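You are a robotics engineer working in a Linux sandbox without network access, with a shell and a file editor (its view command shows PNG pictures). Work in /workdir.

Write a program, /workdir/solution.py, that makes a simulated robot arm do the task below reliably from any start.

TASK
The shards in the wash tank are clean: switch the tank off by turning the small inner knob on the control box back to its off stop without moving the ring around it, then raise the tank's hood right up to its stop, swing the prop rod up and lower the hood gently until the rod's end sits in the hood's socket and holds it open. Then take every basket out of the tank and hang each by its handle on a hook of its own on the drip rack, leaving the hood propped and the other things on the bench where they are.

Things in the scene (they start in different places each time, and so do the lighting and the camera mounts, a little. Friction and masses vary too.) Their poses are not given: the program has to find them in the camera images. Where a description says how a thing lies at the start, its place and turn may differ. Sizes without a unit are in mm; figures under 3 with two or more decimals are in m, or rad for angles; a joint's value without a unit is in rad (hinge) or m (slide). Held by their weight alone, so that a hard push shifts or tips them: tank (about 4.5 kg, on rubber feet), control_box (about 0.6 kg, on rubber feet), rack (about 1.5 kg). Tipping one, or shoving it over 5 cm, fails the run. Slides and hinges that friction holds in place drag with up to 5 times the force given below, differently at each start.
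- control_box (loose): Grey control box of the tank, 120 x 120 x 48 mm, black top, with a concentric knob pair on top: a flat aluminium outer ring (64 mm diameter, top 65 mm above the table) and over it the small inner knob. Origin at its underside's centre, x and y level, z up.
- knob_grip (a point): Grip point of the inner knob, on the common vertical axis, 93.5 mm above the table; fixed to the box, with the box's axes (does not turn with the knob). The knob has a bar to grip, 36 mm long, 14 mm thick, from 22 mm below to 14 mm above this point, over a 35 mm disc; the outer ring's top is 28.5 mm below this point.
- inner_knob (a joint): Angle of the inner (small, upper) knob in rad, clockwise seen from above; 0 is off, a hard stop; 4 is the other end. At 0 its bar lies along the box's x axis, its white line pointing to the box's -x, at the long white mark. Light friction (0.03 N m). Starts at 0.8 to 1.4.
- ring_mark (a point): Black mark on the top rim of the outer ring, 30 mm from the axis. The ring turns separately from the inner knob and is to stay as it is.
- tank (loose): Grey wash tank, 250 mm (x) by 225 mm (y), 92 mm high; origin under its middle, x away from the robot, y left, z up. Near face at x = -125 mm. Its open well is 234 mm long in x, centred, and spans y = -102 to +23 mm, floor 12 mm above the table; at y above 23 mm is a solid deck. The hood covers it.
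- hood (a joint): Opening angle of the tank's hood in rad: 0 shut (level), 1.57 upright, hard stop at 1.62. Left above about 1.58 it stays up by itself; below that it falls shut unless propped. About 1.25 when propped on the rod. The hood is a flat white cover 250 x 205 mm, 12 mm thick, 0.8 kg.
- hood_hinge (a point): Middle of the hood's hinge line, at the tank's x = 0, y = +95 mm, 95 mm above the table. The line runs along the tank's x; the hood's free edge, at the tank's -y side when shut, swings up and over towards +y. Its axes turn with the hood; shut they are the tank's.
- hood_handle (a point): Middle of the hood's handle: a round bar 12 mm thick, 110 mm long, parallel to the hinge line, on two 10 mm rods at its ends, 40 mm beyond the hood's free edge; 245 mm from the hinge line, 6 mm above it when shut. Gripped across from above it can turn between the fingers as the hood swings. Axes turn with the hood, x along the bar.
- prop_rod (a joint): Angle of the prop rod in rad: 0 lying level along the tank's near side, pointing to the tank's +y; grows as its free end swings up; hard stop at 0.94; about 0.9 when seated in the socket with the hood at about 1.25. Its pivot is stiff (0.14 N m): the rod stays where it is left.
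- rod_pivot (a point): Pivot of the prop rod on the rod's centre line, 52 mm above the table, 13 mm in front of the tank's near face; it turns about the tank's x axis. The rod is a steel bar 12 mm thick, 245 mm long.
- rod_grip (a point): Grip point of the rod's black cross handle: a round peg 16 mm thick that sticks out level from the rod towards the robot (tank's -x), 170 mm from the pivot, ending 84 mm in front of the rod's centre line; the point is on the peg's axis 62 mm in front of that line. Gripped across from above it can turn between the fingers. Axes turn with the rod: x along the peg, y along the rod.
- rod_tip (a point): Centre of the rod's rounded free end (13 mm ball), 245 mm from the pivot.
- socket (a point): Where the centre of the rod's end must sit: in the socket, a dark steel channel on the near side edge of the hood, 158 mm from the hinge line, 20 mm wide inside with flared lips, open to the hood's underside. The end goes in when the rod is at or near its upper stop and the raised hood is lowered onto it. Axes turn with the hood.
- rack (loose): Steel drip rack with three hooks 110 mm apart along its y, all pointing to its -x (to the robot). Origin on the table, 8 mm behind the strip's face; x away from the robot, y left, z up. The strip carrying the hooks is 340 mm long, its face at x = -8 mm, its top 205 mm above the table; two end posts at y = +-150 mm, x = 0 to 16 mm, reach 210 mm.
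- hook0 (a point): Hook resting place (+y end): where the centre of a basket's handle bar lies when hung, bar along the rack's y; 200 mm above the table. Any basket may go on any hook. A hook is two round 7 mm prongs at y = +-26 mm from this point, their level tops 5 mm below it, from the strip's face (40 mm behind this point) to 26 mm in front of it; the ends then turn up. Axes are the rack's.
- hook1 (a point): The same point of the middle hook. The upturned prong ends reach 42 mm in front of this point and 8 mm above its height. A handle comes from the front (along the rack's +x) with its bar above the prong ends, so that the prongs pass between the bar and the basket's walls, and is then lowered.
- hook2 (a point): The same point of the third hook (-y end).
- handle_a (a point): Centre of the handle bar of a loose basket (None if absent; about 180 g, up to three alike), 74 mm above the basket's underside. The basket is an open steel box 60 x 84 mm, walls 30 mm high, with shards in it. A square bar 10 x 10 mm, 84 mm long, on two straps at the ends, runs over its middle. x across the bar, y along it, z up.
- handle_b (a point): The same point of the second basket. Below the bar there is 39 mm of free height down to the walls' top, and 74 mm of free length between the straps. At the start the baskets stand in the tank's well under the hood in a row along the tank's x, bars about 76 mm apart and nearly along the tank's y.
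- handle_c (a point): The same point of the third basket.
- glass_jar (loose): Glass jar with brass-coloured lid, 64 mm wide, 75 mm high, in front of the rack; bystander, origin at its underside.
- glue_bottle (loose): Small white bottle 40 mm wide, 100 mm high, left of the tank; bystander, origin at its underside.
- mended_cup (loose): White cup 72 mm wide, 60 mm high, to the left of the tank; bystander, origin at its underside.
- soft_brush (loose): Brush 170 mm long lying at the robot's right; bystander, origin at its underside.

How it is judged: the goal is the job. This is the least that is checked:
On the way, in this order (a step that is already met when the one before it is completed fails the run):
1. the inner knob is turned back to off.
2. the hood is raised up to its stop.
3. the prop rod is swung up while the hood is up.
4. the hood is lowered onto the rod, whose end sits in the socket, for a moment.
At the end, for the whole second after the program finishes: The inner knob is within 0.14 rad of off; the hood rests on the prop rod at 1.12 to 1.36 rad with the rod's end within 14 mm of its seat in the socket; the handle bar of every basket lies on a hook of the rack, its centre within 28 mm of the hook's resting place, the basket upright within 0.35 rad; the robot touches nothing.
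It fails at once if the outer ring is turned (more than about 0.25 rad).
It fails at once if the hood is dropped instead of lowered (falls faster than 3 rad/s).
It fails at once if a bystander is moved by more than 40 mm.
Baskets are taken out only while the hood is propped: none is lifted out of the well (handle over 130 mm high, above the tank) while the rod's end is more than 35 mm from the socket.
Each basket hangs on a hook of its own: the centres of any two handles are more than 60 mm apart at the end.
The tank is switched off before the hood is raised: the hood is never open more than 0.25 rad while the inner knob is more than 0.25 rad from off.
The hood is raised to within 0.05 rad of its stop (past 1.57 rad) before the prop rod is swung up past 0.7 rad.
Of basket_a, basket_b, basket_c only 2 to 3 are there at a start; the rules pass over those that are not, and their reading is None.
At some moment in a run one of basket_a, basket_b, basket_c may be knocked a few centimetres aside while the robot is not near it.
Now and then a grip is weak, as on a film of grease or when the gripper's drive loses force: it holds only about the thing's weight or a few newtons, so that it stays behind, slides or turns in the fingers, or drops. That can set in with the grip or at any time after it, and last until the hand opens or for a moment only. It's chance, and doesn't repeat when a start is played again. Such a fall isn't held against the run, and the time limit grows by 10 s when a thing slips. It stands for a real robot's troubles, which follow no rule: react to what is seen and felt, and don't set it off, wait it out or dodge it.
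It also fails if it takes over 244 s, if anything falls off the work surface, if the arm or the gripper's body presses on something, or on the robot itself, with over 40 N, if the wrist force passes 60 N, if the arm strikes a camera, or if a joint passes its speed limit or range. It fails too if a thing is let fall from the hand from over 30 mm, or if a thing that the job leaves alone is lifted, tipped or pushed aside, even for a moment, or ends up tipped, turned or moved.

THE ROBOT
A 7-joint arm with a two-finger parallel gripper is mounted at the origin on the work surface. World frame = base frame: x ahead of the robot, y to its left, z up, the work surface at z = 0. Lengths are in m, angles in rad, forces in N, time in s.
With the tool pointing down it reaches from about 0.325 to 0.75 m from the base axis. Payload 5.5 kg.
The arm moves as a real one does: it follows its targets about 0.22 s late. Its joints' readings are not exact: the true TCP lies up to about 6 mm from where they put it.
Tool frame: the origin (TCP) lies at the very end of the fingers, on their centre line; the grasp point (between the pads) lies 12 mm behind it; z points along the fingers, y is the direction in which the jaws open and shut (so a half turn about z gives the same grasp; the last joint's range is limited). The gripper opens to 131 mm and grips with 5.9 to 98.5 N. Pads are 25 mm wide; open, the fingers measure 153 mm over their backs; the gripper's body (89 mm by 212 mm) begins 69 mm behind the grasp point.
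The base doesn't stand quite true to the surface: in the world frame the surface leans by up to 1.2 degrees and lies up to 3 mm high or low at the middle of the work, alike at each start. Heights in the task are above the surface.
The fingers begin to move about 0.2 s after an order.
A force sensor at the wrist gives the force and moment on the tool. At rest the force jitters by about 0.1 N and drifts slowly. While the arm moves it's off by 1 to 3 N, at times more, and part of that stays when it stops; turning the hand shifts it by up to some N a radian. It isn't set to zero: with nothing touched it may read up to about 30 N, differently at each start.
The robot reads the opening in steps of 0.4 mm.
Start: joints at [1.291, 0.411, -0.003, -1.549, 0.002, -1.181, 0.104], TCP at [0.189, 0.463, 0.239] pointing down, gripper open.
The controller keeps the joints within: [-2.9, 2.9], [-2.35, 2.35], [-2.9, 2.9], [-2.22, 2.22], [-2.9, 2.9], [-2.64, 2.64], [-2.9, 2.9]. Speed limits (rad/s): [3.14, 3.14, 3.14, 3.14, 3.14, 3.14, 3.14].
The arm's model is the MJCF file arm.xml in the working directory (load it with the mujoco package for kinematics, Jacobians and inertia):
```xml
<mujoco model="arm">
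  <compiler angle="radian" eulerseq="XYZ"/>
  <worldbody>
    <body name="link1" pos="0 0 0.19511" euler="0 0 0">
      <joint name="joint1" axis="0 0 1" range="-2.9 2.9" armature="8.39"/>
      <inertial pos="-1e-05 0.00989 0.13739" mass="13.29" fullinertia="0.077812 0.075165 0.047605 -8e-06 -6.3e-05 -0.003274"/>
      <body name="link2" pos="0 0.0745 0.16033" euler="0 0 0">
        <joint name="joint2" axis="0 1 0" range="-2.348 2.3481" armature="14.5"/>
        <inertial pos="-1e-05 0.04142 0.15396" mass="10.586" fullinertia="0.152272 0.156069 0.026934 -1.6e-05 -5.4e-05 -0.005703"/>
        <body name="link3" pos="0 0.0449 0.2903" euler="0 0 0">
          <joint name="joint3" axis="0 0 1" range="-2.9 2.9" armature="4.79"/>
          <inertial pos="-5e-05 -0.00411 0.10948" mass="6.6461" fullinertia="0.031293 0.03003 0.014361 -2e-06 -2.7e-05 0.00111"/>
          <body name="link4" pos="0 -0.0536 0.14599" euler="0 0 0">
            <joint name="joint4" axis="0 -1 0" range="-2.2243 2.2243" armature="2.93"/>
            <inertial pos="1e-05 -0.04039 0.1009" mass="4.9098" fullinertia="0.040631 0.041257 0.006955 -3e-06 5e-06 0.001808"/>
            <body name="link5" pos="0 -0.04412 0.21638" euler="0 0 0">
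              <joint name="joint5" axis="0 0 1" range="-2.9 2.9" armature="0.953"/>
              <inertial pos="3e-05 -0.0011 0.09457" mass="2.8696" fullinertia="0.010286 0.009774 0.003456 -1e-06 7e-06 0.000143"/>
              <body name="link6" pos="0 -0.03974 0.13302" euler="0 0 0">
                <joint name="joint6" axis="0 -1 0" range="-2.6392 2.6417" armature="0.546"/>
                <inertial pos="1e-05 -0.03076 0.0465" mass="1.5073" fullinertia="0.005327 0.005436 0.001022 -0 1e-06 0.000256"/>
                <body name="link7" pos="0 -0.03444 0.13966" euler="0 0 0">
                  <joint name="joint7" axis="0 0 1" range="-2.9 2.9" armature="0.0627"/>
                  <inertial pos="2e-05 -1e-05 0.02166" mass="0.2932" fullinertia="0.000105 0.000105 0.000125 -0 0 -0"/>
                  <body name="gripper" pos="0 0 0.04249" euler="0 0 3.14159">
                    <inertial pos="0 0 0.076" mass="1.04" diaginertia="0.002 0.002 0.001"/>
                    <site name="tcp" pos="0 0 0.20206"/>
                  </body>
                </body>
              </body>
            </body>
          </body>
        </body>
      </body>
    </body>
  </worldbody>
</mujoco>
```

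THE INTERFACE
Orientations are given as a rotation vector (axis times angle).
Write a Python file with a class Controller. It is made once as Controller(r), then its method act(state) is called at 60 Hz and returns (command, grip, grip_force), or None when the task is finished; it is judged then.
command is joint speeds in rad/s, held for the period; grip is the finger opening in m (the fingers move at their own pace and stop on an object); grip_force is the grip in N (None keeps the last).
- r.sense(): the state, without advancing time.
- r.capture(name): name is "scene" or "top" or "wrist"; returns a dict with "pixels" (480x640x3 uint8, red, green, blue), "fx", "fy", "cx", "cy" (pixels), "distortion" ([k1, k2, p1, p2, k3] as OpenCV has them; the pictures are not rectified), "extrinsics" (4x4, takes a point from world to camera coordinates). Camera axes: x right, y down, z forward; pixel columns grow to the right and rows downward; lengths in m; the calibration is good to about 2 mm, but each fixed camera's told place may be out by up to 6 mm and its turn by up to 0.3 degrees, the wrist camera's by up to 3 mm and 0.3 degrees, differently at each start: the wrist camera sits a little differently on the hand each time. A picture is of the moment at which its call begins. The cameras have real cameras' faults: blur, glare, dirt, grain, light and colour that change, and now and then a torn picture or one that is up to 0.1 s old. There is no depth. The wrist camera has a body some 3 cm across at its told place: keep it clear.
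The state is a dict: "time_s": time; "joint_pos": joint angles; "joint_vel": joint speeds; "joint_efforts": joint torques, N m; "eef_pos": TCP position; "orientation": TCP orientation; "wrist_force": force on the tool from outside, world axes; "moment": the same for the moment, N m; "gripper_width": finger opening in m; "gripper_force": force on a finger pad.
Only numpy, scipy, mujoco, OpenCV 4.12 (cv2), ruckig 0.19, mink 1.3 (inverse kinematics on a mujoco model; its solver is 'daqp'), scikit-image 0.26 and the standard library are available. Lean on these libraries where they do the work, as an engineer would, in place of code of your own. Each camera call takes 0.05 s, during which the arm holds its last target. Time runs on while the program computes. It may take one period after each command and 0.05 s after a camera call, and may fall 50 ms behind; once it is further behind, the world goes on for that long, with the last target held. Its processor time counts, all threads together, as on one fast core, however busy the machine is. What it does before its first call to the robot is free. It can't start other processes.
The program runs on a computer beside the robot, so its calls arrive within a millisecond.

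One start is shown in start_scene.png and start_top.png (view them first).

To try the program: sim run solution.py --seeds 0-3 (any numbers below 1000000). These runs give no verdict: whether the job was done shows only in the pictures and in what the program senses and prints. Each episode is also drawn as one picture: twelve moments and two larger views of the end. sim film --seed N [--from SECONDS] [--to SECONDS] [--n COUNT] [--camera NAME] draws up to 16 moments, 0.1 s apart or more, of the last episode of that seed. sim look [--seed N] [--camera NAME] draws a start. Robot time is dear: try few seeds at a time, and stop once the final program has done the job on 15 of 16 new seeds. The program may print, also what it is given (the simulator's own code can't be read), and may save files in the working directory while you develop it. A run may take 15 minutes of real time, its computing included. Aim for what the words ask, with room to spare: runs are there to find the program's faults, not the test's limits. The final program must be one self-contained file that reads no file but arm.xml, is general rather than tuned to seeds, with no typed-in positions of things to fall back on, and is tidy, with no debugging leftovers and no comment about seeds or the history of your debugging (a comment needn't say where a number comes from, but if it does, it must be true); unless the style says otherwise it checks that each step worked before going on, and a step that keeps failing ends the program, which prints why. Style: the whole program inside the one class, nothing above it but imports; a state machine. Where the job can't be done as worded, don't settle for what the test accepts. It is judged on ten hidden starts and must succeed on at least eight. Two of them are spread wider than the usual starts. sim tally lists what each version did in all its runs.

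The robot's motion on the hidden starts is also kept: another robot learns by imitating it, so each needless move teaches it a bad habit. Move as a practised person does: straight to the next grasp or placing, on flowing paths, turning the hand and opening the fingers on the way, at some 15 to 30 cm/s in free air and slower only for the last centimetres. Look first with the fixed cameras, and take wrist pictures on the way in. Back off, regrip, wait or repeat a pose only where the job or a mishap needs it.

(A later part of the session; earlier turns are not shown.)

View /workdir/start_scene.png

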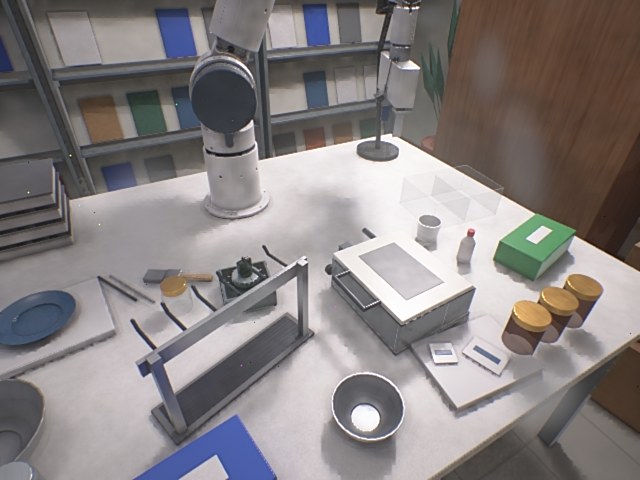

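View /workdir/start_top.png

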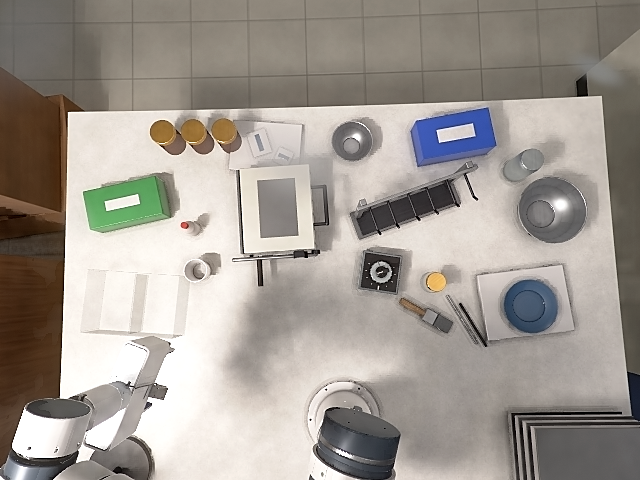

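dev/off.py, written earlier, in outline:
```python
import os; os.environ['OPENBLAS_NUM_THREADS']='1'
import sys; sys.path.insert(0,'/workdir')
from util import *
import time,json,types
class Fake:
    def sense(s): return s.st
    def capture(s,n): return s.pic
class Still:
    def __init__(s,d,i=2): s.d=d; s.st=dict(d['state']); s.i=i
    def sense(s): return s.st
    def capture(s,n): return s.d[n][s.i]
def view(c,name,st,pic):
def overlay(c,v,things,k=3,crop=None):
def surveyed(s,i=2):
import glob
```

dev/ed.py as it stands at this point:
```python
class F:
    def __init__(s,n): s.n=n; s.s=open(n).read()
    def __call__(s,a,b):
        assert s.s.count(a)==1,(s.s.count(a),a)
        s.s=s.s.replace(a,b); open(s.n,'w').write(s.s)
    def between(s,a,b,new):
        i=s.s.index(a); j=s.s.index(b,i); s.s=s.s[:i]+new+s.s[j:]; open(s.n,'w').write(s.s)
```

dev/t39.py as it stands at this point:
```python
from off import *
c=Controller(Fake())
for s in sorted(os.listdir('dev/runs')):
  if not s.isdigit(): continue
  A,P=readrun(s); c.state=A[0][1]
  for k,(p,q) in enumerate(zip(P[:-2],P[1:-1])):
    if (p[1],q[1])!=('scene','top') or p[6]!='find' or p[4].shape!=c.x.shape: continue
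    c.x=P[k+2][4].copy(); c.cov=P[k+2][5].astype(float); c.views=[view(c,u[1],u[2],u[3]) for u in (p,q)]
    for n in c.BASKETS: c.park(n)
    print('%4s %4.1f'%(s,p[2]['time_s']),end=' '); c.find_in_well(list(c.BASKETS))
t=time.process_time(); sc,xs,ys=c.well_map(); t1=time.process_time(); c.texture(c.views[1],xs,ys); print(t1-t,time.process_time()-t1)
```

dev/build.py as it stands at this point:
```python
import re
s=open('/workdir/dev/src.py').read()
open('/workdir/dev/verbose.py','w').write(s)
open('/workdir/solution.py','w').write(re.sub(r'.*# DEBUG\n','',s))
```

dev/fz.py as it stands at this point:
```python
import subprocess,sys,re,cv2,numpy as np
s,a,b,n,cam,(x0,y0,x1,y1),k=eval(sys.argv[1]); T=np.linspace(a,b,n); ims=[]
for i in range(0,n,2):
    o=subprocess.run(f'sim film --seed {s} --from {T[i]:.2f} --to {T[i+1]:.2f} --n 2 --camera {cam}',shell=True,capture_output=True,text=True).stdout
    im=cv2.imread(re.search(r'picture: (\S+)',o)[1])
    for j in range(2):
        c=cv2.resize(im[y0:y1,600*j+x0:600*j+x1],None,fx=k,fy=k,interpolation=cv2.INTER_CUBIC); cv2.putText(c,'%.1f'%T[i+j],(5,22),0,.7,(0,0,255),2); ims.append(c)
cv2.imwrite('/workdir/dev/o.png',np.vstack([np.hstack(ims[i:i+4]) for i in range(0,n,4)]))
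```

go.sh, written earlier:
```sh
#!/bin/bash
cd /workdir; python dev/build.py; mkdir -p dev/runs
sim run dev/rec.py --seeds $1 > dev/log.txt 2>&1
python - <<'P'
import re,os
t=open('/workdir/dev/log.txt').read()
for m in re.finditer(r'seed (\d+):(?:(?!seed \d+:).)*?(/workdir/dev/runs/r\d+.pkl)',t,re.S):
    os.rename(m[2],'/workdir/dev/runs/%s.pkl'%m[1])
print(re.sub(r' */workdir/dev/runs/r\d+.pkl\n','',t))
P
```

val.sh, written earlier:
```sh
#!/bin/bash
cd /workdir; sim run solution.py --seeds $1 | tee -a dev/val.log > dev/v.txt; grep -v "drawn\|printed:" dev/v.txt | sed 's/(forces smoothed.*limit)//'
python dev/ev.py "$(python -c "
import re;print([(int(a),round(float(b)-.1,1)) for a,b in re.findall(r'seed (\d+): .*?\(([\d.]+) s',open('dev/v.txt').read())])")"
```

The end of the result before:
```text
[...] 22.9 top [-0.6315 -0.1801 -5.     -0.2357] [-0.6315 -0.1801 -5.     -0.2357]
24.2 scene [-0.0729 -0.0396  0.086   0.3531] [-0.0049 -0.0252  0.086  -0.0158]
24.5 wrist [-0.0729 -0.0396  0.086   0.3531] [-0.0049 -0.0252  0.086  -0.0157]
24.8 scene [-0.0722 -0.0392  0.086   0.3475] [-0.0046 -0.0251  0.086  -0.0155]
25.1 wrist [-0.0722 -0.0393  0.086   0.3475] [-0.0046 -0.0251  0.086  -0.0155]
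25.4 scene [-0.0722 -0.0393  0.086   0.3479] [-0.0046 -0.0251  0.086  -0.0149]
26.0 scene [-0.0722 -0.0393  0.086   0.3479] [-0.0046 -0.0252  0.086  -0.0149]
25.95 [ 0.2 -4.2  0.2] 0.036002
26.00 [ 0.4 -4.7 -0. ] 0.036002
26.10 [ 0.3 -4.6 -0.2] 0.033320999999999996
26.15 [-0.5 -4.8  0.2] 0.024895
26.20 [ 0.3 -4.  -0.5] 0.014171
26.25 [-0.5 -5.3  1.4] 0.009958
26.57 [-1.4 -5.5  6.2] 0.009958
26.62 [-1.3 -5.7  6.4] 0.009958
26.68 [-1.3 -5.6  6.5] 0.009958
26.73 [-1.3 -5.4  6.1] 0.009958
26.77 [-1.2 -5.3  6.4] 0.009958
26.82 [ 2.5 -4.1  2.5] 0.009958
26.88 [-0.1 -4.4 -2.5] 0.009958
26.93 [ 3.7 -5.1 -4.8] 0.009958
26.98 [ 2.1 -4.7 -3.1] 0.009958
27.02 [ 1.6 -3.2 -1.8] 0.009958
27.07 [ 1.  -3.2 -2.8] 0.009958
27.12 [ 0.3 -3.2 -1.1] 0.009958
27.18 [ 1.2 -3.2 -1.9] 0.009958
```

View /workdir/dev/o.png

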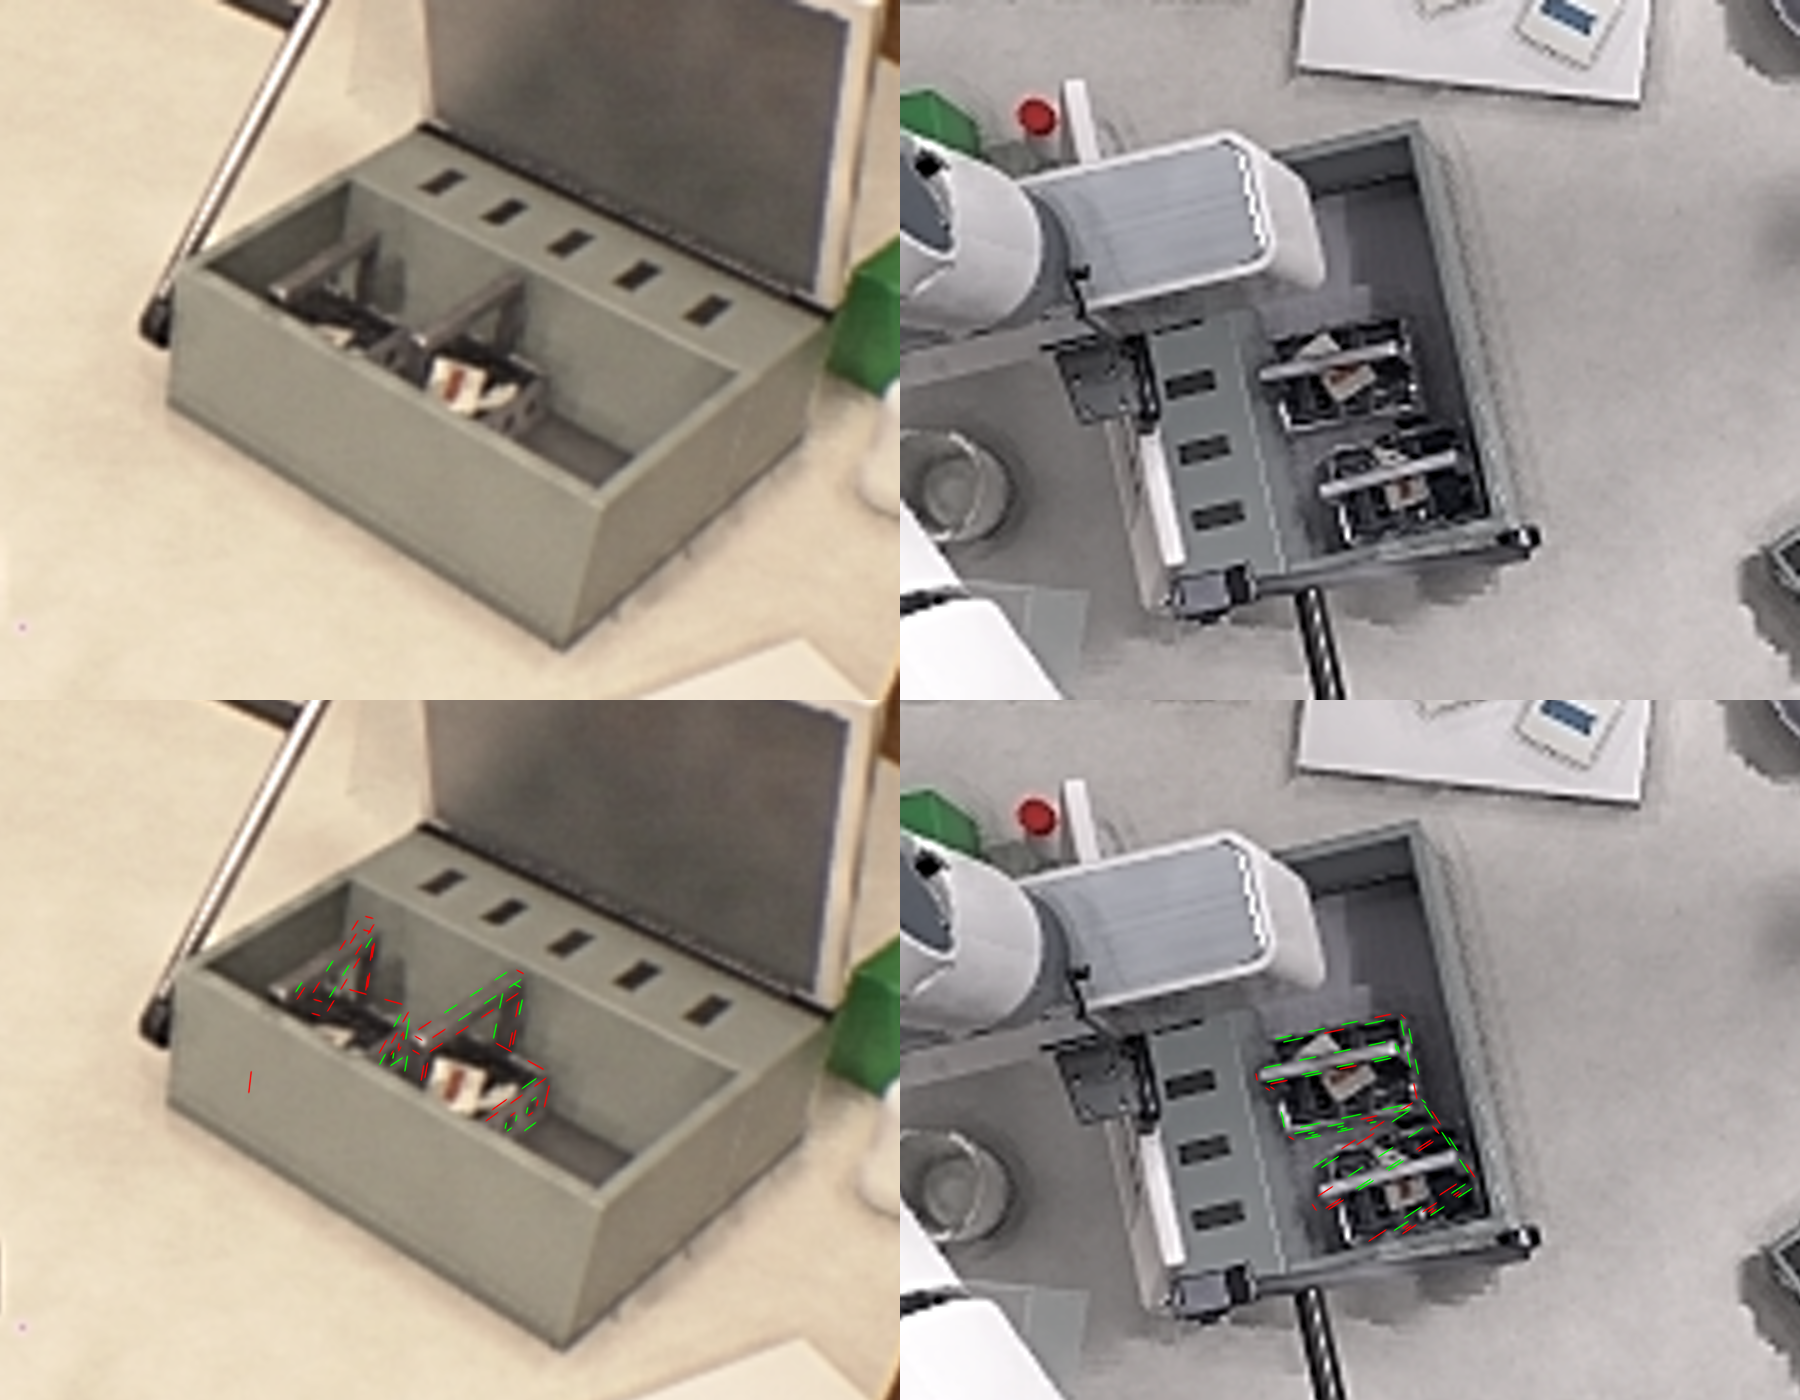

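```bash
cd /workdir/dev && cat > t45.py <<'E'
from off import *
from scipy.ndimage import gaussian_filter
c=Controller(Fake()); area=((-0.09, 0.09), (-0.064, -0.014)); Y=c.WELL_YAWS; cell=.002; height=.086; frame='tank'; R=[]
for s in sorted(os.listdir('dev/runs')):
  if not s.isdigit(): continue
  A,P=readrun(s); c.state=A[0][1]
  for k,(p,q) in enumerate(zip(P[:-2],P[1:-1])):
    if (p[1],q[1])!=('scene','top') or p[6]!='find' or p[4].shape!=c.x.shape: continue
    c.x=P[k+2][4].copy(); c.cov=P[k+2][5].astype(float); c.views=[view(c,u[1],u[2],u[3]) for u in (p,q)]
    for n in c.BASKETS: c.park(n)
    d=dict(s=s,t=p[2]['time_s'])
    for v in c.views:
        for b in (0,1): d[v.camera,b],xs,ys=c.search(v,c.BASKETS[-1:],frame,area,height,Y,cell,b)
        wide=(np.pad(u,8,"reflect",reflect_type="odd") for u in (xs,ys))
        colour=c.sample(v,v.pixels,c.plane(frame,*wide,height-0.047))
        red=colour@(1,-0.5,-0.5)/(gaussian_filter(colour.mean(2),0.008/cell)+30)
        d[v.camera,'red']=.3*np.tanh((gaussian_filter(red,0.004/cell)-gaussian_filter(red,0.014/cell))[8:-8,8:-8]/.07)
        bars=np.array([c.plane(frame,xs[::4],ys[::4]+end,height+0.008) for end in (-0.03,0,0.03)])
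        clear=c.in_sight(c.placement(v.camera)[:3,3],bars.reshape(-1,3)).reshape(bars.shape[:3])
        d[v.camera,'w']=cv2.resize(gaussian_filter(clear.mean(0),1),(len(ys),len(xs)))**2
    d['tex']=c.texture(c.views[1],xs,ys); R.append(d)
pickle.dump((R,xs,ys,Y),open('dev/maps.pkl','wb'))
E
python t45.py; cat > t46.py <<'E'
import pickle,numpy as np
R,xs,ys,Y=pickle.load(open('maps.pkl','rb'))
def comb(d,bs,bt,wt,py):
    e=lambda cam,b: b*d[cam,1]+(1-b)*d[cam,0]+d[cam,'red']
    return (d['scene','w']*e('scene',bs)+wt*d['top','w']*e('top',bt))/(.2+d['scene','w']+wt*d['top','w'])+d['tex']-py*np.abs(Y)[:,None,None]
T=[];E=[]
for d in R:
    sc=comb(d,1,1,1,.4); sc0=sc.copy(); own=np.zeros(len(xs),bool)
    while sc.max()>.36:
        k,i,j=np.unravel_index(sc.argmax(),sc.shape); T.append((d,k,i,j)); sc[:,np.abs(xs-xs[i])<.055]=0; own|=np.abs(xs-xs[i])<.055
    if not own.all() and (d['s'],round(d['t']))not in(('104',41),('104',40)): E.append((d,~own))
for v in [(1,1,1,0),(1,1,1,.25),(1,1,1,.4),(1,1,2,.25),(.5,1,1,.25),(0,1,1,.25),(.5,.5,1,.25),(1,.5,1,.25),(0,0,1,.25),(.5,1,2,.25),(.5,.5,2,.25)]:
    m=[];top=[]
    for d,k,i,j in T:
        sc=comb(d,*v); dx=np.abs(xs-xs[i])[None,:,None]; good=(dx<.0061)&(np.abs(ys-ys[j])<.0081)[None,None]&(np.abs(Y-Y[k])<.15)[:,None,None]
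        m.append(sc[good].max()-sc[~good&(dx<.03)].max()); top.append(sc[good].max())
    o=np.argsort(m)[:5]
    print(v,'margins',' '.join('%s@%.0f:%.3f'%(T[i][0]['s'],T[i][0]['t'],m[i]) for i in o),'| p10 %.3f med %.3f'%tuple(np.percentile(m,[10,50])),'| min real %.2f max empty %.2f'%(min(top),max(comb(d,*v)[:,w].max() for d,w in E)))
print(len(T),sorted(round(Y[k],2) for d,k,i,j in T)[::len(T)-1])
E
python t46.py
```

```text
(1, 1, 1, 0) margins 311@23:0.000 12@30:0.018 3@30:0.029 102@24:0.041 315@32:0.053 | p10 0.066 med 0.145 | min real 0.43 max empty 0.33
(1, 1, 1, 0.25) margins 12@30:0.049 18@26:0.049 3@30:0.051 18@26:0.062 2@25:0.066 | p10 0.088 med 0.155 | min real 0.42 max empty 0.32
(1, 1, 1, 0.4) margins 18@26:0.040 18@26:0.053 2@25:0.062 18@26:0.067 103@25:0.068 | p10 0.096 med 0.168 | min real 0.42 max empty 0.31
(1, 1, 2, 0.25) margins 100@32:0.038 12@30:0.049 18@26:0.050 2@25:0.055 3@30:0.058 | p10 0.090 med 0.174 | min real 0.41 max empty 0.32
(0.5, 1, 1, 0.25) margins 3@30:0.034 100@32:0.049 103@25:0.052 18@26:0.057 2@25:0.065 | p10 0.081 med 0.150 | min real 0.48 max empty 0.37
(0, 1, 1, 0.25) margins 309@25:-0.003 12@25:0.006 15@24:0.016 104@28:0.022 100@24:0.030 | p10 0.049 med 0.125 | min real 0.51 max empty 0.48
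(0.5, 0.5, 1, 0.25) margins 315@36:0.028 3@30:0.033 103@25:0.044 100@32:0.062 12@30:0.068 | p10 0.087 med 0.149 | min real 0.49 max empty 0.39
(1, 0.5, 1, 0.25) margins 315@36:0.037 3@30:0.047 12@30:0.049 315@42:0.052 315@32:0.061 | p10 0.085 med 0.154 | min real 0.42 max empty 0.33
(0, 0, 1, 0.25) margins 101@24:-0.033 12@25:-0.015 309@25:-0.003 15@24:0.004 100@24:0.010 | p10 0.048 med 0.109 | min real 0.57 max empty 0.49
(0.5, 1, 2, 0.25) margins 100@32:0.019 3@30:0.039 2@25:0.047 18@26:0.055 103@25:0.056 | p10 0.082 med 0.158 | min real 0.46 max empty 0.37
(0.5, 0.5, 2, 0.25) margins 315@36:0.031 3@30:0.035 103@25:0.038 100@32:0.042 2@25:0.058 | p10 0.100 med 0.159 | min real 0.49 max empty 0.38
110 [np.float64(-0.06), np.float64(0.24)]
```

```bash
cd /workdir/dev && python - <<'E'
from ed import F
f=F('src.py')
f('''        return self.basket_map("tank", ((-0.09, 0.09), (-0.064, -0.014)), 0.086, self.WELL_YAWS, 0.002)
''','''        """The map for the well, where baskets seldom stand much askew."""
        scores, xs, ys = self.basket_map("tank", ((-0.09, 0.09), (-0.064, -0.014)), 0.086, self.WELL_YAWS, 0.002)
        return scores - 0.3 * np.abs(self.WELL_YAWS)[:, None, None], xs, ys
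''')
f('''        self.failures[self.step, reason] += 1
''','''        kind = self.step, reason, len(self.hung)
        self.failures[kind] += 1
''')
f("return then if self.failures[self.step, reason] < self.TRIES","return then if self.failures[kind] < self.TRIES")
f("# failures of one kind in one state that end the program","# failures of one kind at one stage that end the program")
E
python t39.py | grep "^ 311\|^ 309\|^  18"; cd ..; python dev/build.py; awk 'length>120' solution.py | wc -l; cp solution.py dev/sol_v3.py; md5sum solution.py; dev/val.sh 316-319
```

View /workdir/dev/o.png

```text
  18 25.9 (0.88 -0.078 -0.032 0.00) (0.83 -0.020 -0.058 -0.06) (0.53 0.072 -0.030 0.06) next 0.00
  18 26.1 (0.88 -0.078 -0.032 0.00) (0.83 -0.020 -0.058 -0.06) (0.55 0.074 -0.030 0.00) next 0.00
  18 26.2 (0.89 -0.078 -0.032 0.00) (0.83 -0.020 -0.058 -0.06) (0.55 0.074 -0.030 0.00) next 0.00
 309 24.6 (0.88 0.000 -0.046 0.00) (0.47 0.078 -0.044 0.00) next 0.17
 309 32.5 (0.97 0.000 -0.046 0.00) next 0.15
 309 34.0 (0.60 -0.028 -0.022 0.00) next 0.22
 309 42.5 next 0.16
 311 22.9 (0.81 -0.006 -0.026 0.00) (0.59 -0.078 -0.046 0.00) next 0.10
 311 30.7 (0.81 0.010 -0.028 0.24) next 0.09
 311 38.9 next 0.11
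0
e82c0bfa81816370f9a3706ed25c74bd  solution.py
seed 316: ran (43.51 s, 1.54 s of it while the program computed)
  peaks : {'wrist_N': 25.59, 'joint_speed': 0.42}
    The job is done.
seed 317: ran (42.38 s, 0.97 s of it while the program computed)
  peaks : {'wrist_N': 26.58, 'joint_speed': 0.41}
    The job is done.
seed 318: ran (51.0 s, 1.53 s of it while the program computed)
  peaks : {'wrist_N': 27.57, 'joint_speed': 0.5}
    The job is done.
seed 319: ran (42.53 s, 1.26 s of it while the program computed)
  peaks : {'wrist_N': 34.33, 'joint_speed': 0.38}
    The job is done.
4 run
```

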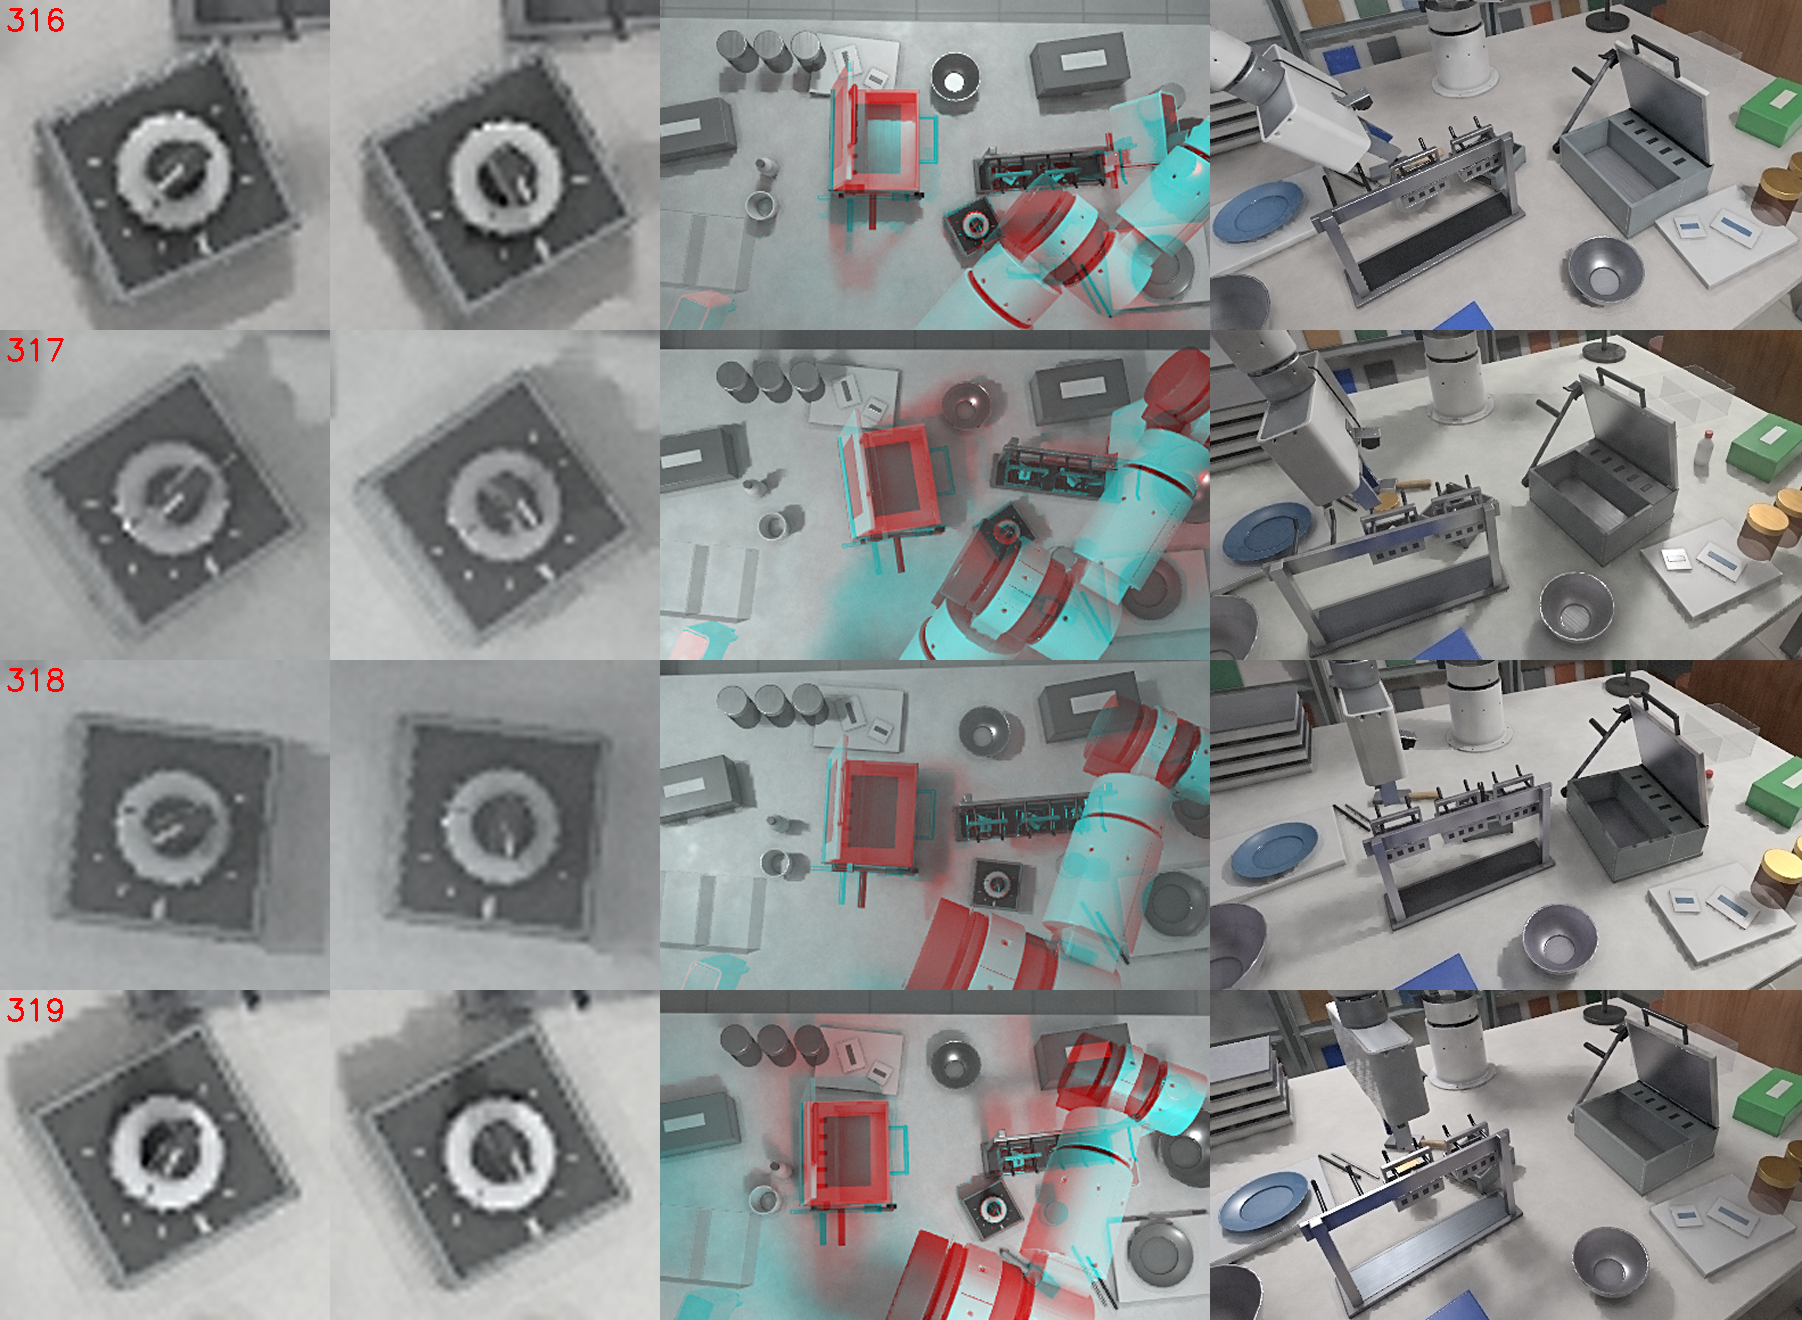

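```bash
cd /workdir; dev/val.sh 320-323
```

View /workdir/dev/o.png

```text
seed 320: ran (60.43 s, 2.51 s of it while the program computed)
  peaks : {'wrist_N': 20.87, 'joint_speed': 0.5}
    27.7 s, hang: the basket slipped from the fingers
    51.3 s, check: a basket is not on its hook
    51.5 s, find: a basket that fell is not seen standing upright
    54.0 s, find: a basket that fell is not seen standing upright
    56.7 s, find: a basket that fell is not seen standing upright
    58.7 s, find: a basket that fell is not seen standing upright
    Stopped: the job is not done.
seed 321: ran (53.2 s, 1.2 s of it while the program computed)
  peaks : {'wrist_N': 19.15, 'joint_speed': 0.38}
    27.9 s, hang: the basket slipped from the fingers
    The job is done.
seed 322: ran (41.08 s, 0.79 s of it while the program computed)
  peaks : {'wrist_N': 26.4, 'joint_speed': 0.37}
    The job is done.
seed 323: ran (49.96 s, 0.94 s of it while the program computed)
  peaks : {'wrist_N': 18.86, 'joint_speed': 0.39}
    The job is done.
4 run
```

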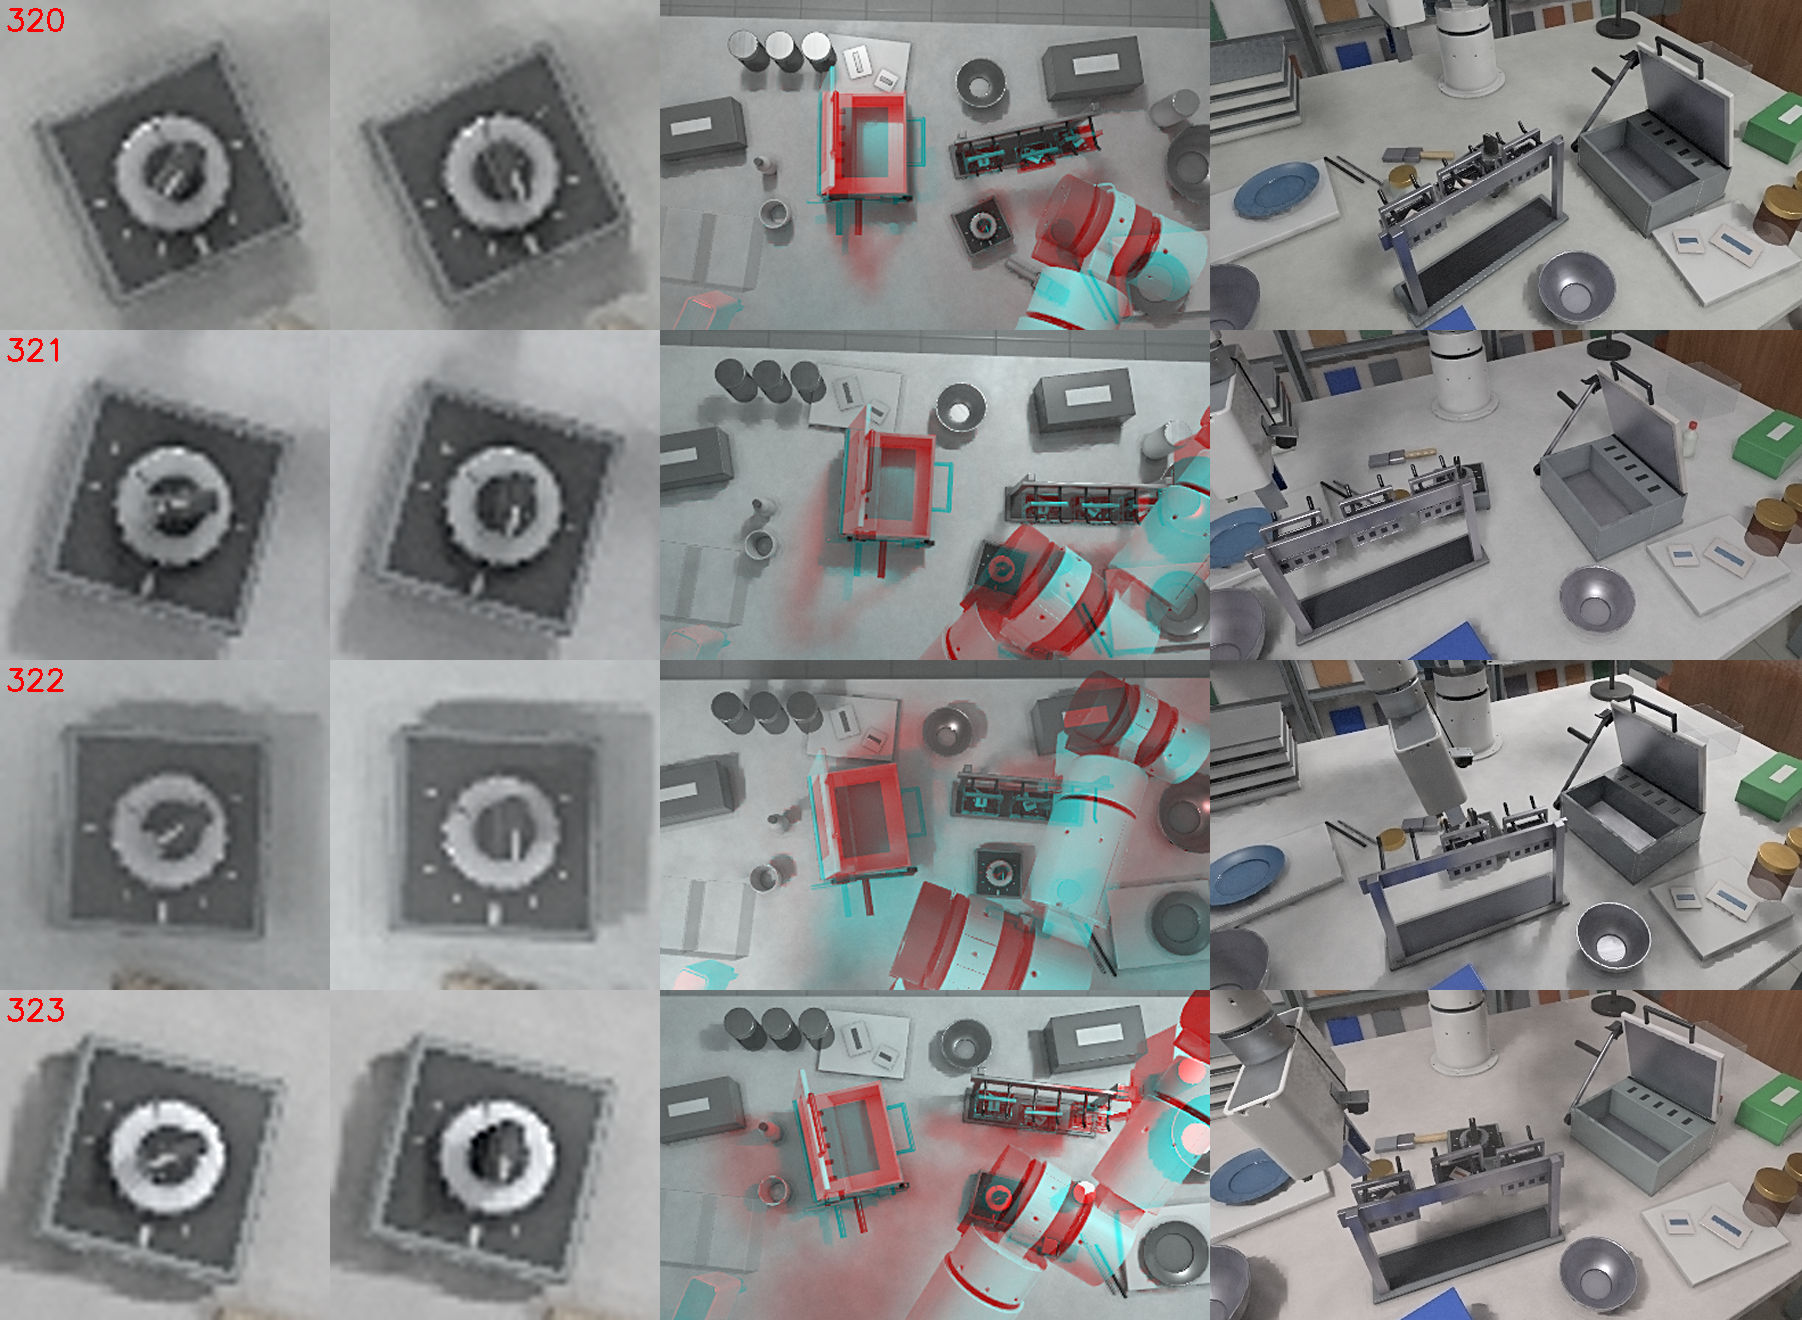

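```bash
cd /workdir; python dev/fz.py "320,42,60,4,'top',(300,130,450,240),3.2"; cp dev/o.png dev/a1.png; python dev/fz.py "320,42,51.2,4,'scene',(130,210,330,380),2.4"; cp dev/o.png dev/a2.png;python dev/fz.py "323,42,49.8,4,'top',(310,110,460,220),3.2"; cp dev/o.png dev/a3.png; python dev/fz.py "323,42,49.8,4,'scene',(110,220,330,380),2.182"; python -c "
import cv2,numpy as np
cv2.imwrite('dev/o.png',np.vstack([cv2.imread('dev/%s.png'%n)[:,:1920] for n in('a1','a2','a3','o')]))"
```

View /workdir/dev/o.png

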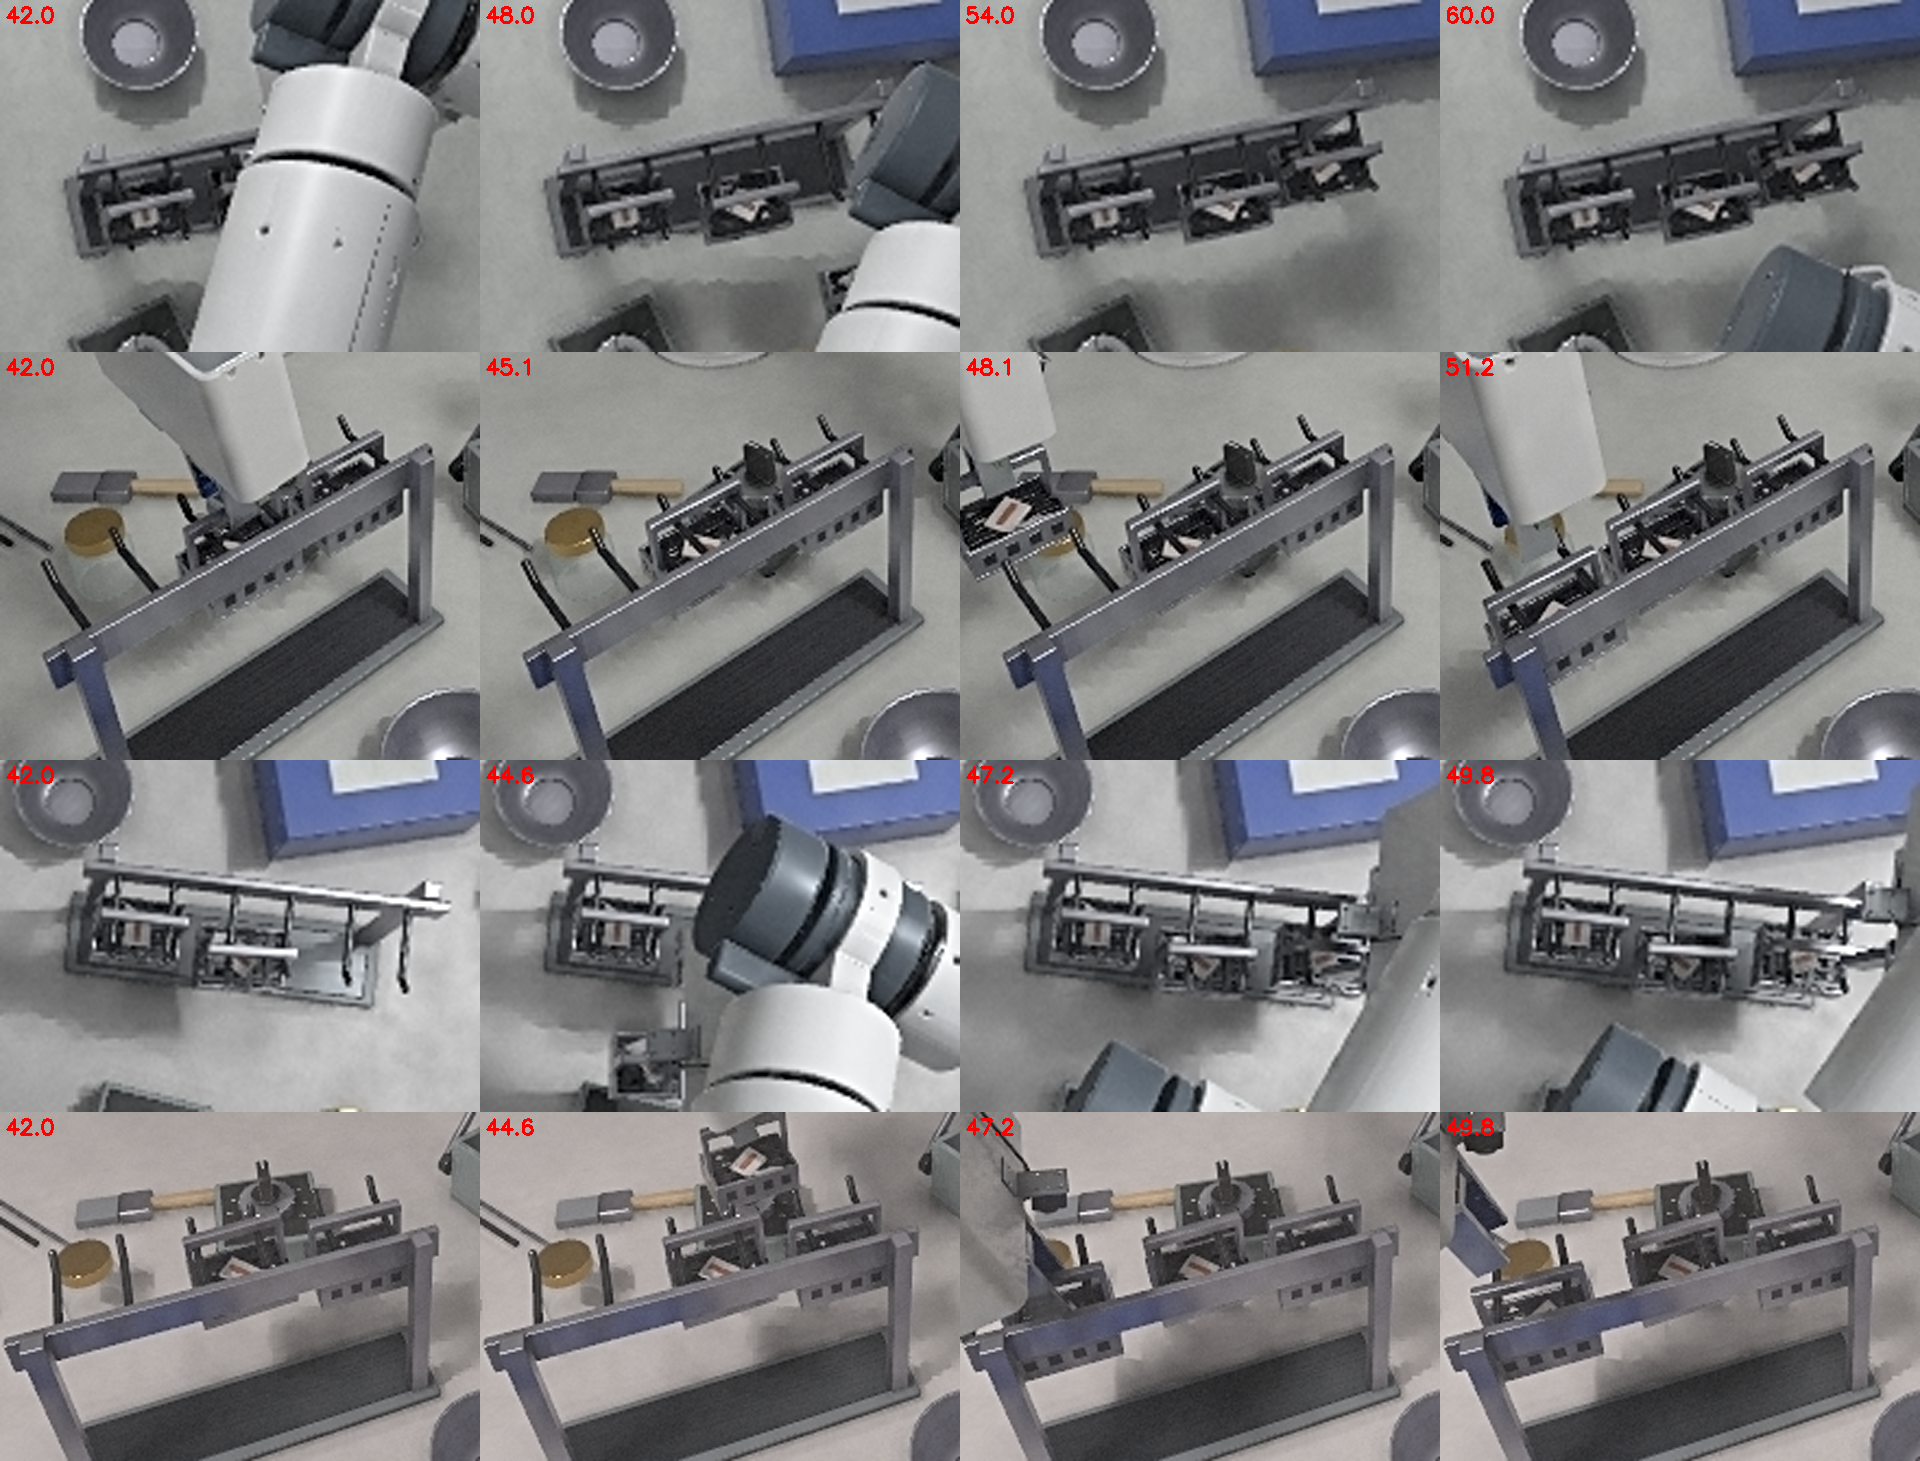

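```bash
cd /workdir/dev && python - <<'E'
from ed import F
f=F('src.py')
f('''        """Whether one of up to three new pictures shows a basket on a hook, in place or knocked along it."""
        for _ in range(3):
            self.glance(["scene"])
''','''        """Whether one of up to three new looks shows a basket on a hook, in place or knocked along it."""
        for cameras in (["scene"], self.FIXED, self.FIXED):
            self.glance(cameras)
''')
f('''            return self.failed("a basket that fell is not seen standing upright", "step aside")
''','''            for hook in range(len(self.HOOKS)):
                if hook not in self.hung and self.hangs(hook, self.basket):
                    self.hung[hook], self.fall = self.basket, None
                    return "find"
            return self.failed("a missing basket is not seen standing or hanging", "step aside")
''')
f('''        yield from self.back_off(0.06)
''','''        if self.pose_at(self.target)[2] < self.HOOKS[0][2] + 0.04:
            yield from self.back_off(0.06)
''')
f('"a basket is not on its hook"','"a basket is not seen on its hook"')
f("# where a basket left the hand, until it is gripped again","# where a basket went missing, until it is found again")
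E
echo "{'delay':2.4}" > fault.txt; ./go.sh 320 | tail -42; echo '{}' > fault.txt
```

```text
    [ 0.    -0.     0.095 -1.     0.    -0.   ]
    [2.4 switch off] knob stop 0.016 0.0 0.62 [0.    0.001 0.013]
    [-0.028 -0.152  0.093 -0.25  -0.2   -0.25 ]
    [9.1 raise hood] hood stop 1.626
    [15.4 raise rod] rod stop 0.938 1.623
    [20.4 prop hood] prop stop
    [25.6 find] propped 1.233 0.917
    (0.76 -0.002 -0.048 0.00) (0.68 -0.072 -0.044 0.00) (0.62 0.074 -0.040 0.06) next 0.00
    [-0.    -0.003 -0.003 -1.571  0.     0.45 ]
    [25.6 pick] [29.2 hang] hang (0, 3.141592653589793) stop [-0.047  0.109  0.201 -3.141  0.001  0.003] [-0.    -0.003  0.003  0.     0.     0.458]
    hangs 0 0.69 [ 0.    -0.    -0.    -0.002]
    [33.0 find] propped 1.232 0.918
    (0.78 -0.002 -0.048 0.00) (0.72 0.074 -0.040 0.06) next 0.17
    [-0.    -0.001 -0.003 -1.571  0.     0.1  ]
    [33.1 pick] [36.2 hang] hang (1, 3.141592653589793) lost [ 0.122  0.327  0.115  2.977  0.002 -0.007] [ 0.    -0.002  0.002  0.     0.     0.099]
    37.3 s, hang: the basket slipped from the fingers
    [37.3 find] propped 1.241 0.920
    (0.58 0.074 -0.040 0.00) (0.55 -0.002 -0.046 0.12) next 0.14
    [-0.    -0.001 -0.003 -1.571  0.     0.1  ]
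    [37.3 pick] [38.9 hang] hang (1, 3.141592653589793) stop [-0.048 -0.001  0.2    3.14   0.001  0.   ] [-0.    -0.001  0.003  0.     0.     0.101]
    hangs 1 0.83 [-0.001 -0.001  0.     0.003]
    [43.8 find] propped 1.232 0.918
    (0.67 -0.002 -0.046 0.06) next 0.18
    [ 0.     0.    -0.003 -1.571  0.     0.   ]
    [43.9 pick] [47.3 hang] hang (2, 3.141592653589793) stop [-0.048 -0.111  0.2    3.141  0.002  0.   ] [-0.    -0.001  0.003  0.     0.     0.002]
    hangs 2 0.82 [-0.001 -0.001  0.     0.006]
    [52.4 find] propped 1.231 0.919
    next 0.16
    [52.5 check] next 0.16
    hangs 0 0.73 [-0.001 -0.    -0.    -0.006]
    hangs 1 0.44 [-0.021 -0.001  0.     0.133]
    hangs 1 0.49 [-0.022 -0.007  0.     0.11 ]
    53.8 s, check: a basket has been knocked along its hook
    [-0.07  -0.007  0.2    3.252  0.     0.   ]
    [53.4 set back] [57.9 check] next 0.16
    hangs 0 0.75 [-0.001 -0.    -0.    -0.005]
    hangs 1 0.6 [ 0.007 -0.    -0.    -0.129]
    hangs 2 0.68 [-0.001 -0.001  0.     0.003]
    [58.7 done] The job is done.
seed 320 drawn, picture: /workdir/pics/film_134_320.png
1 run
```

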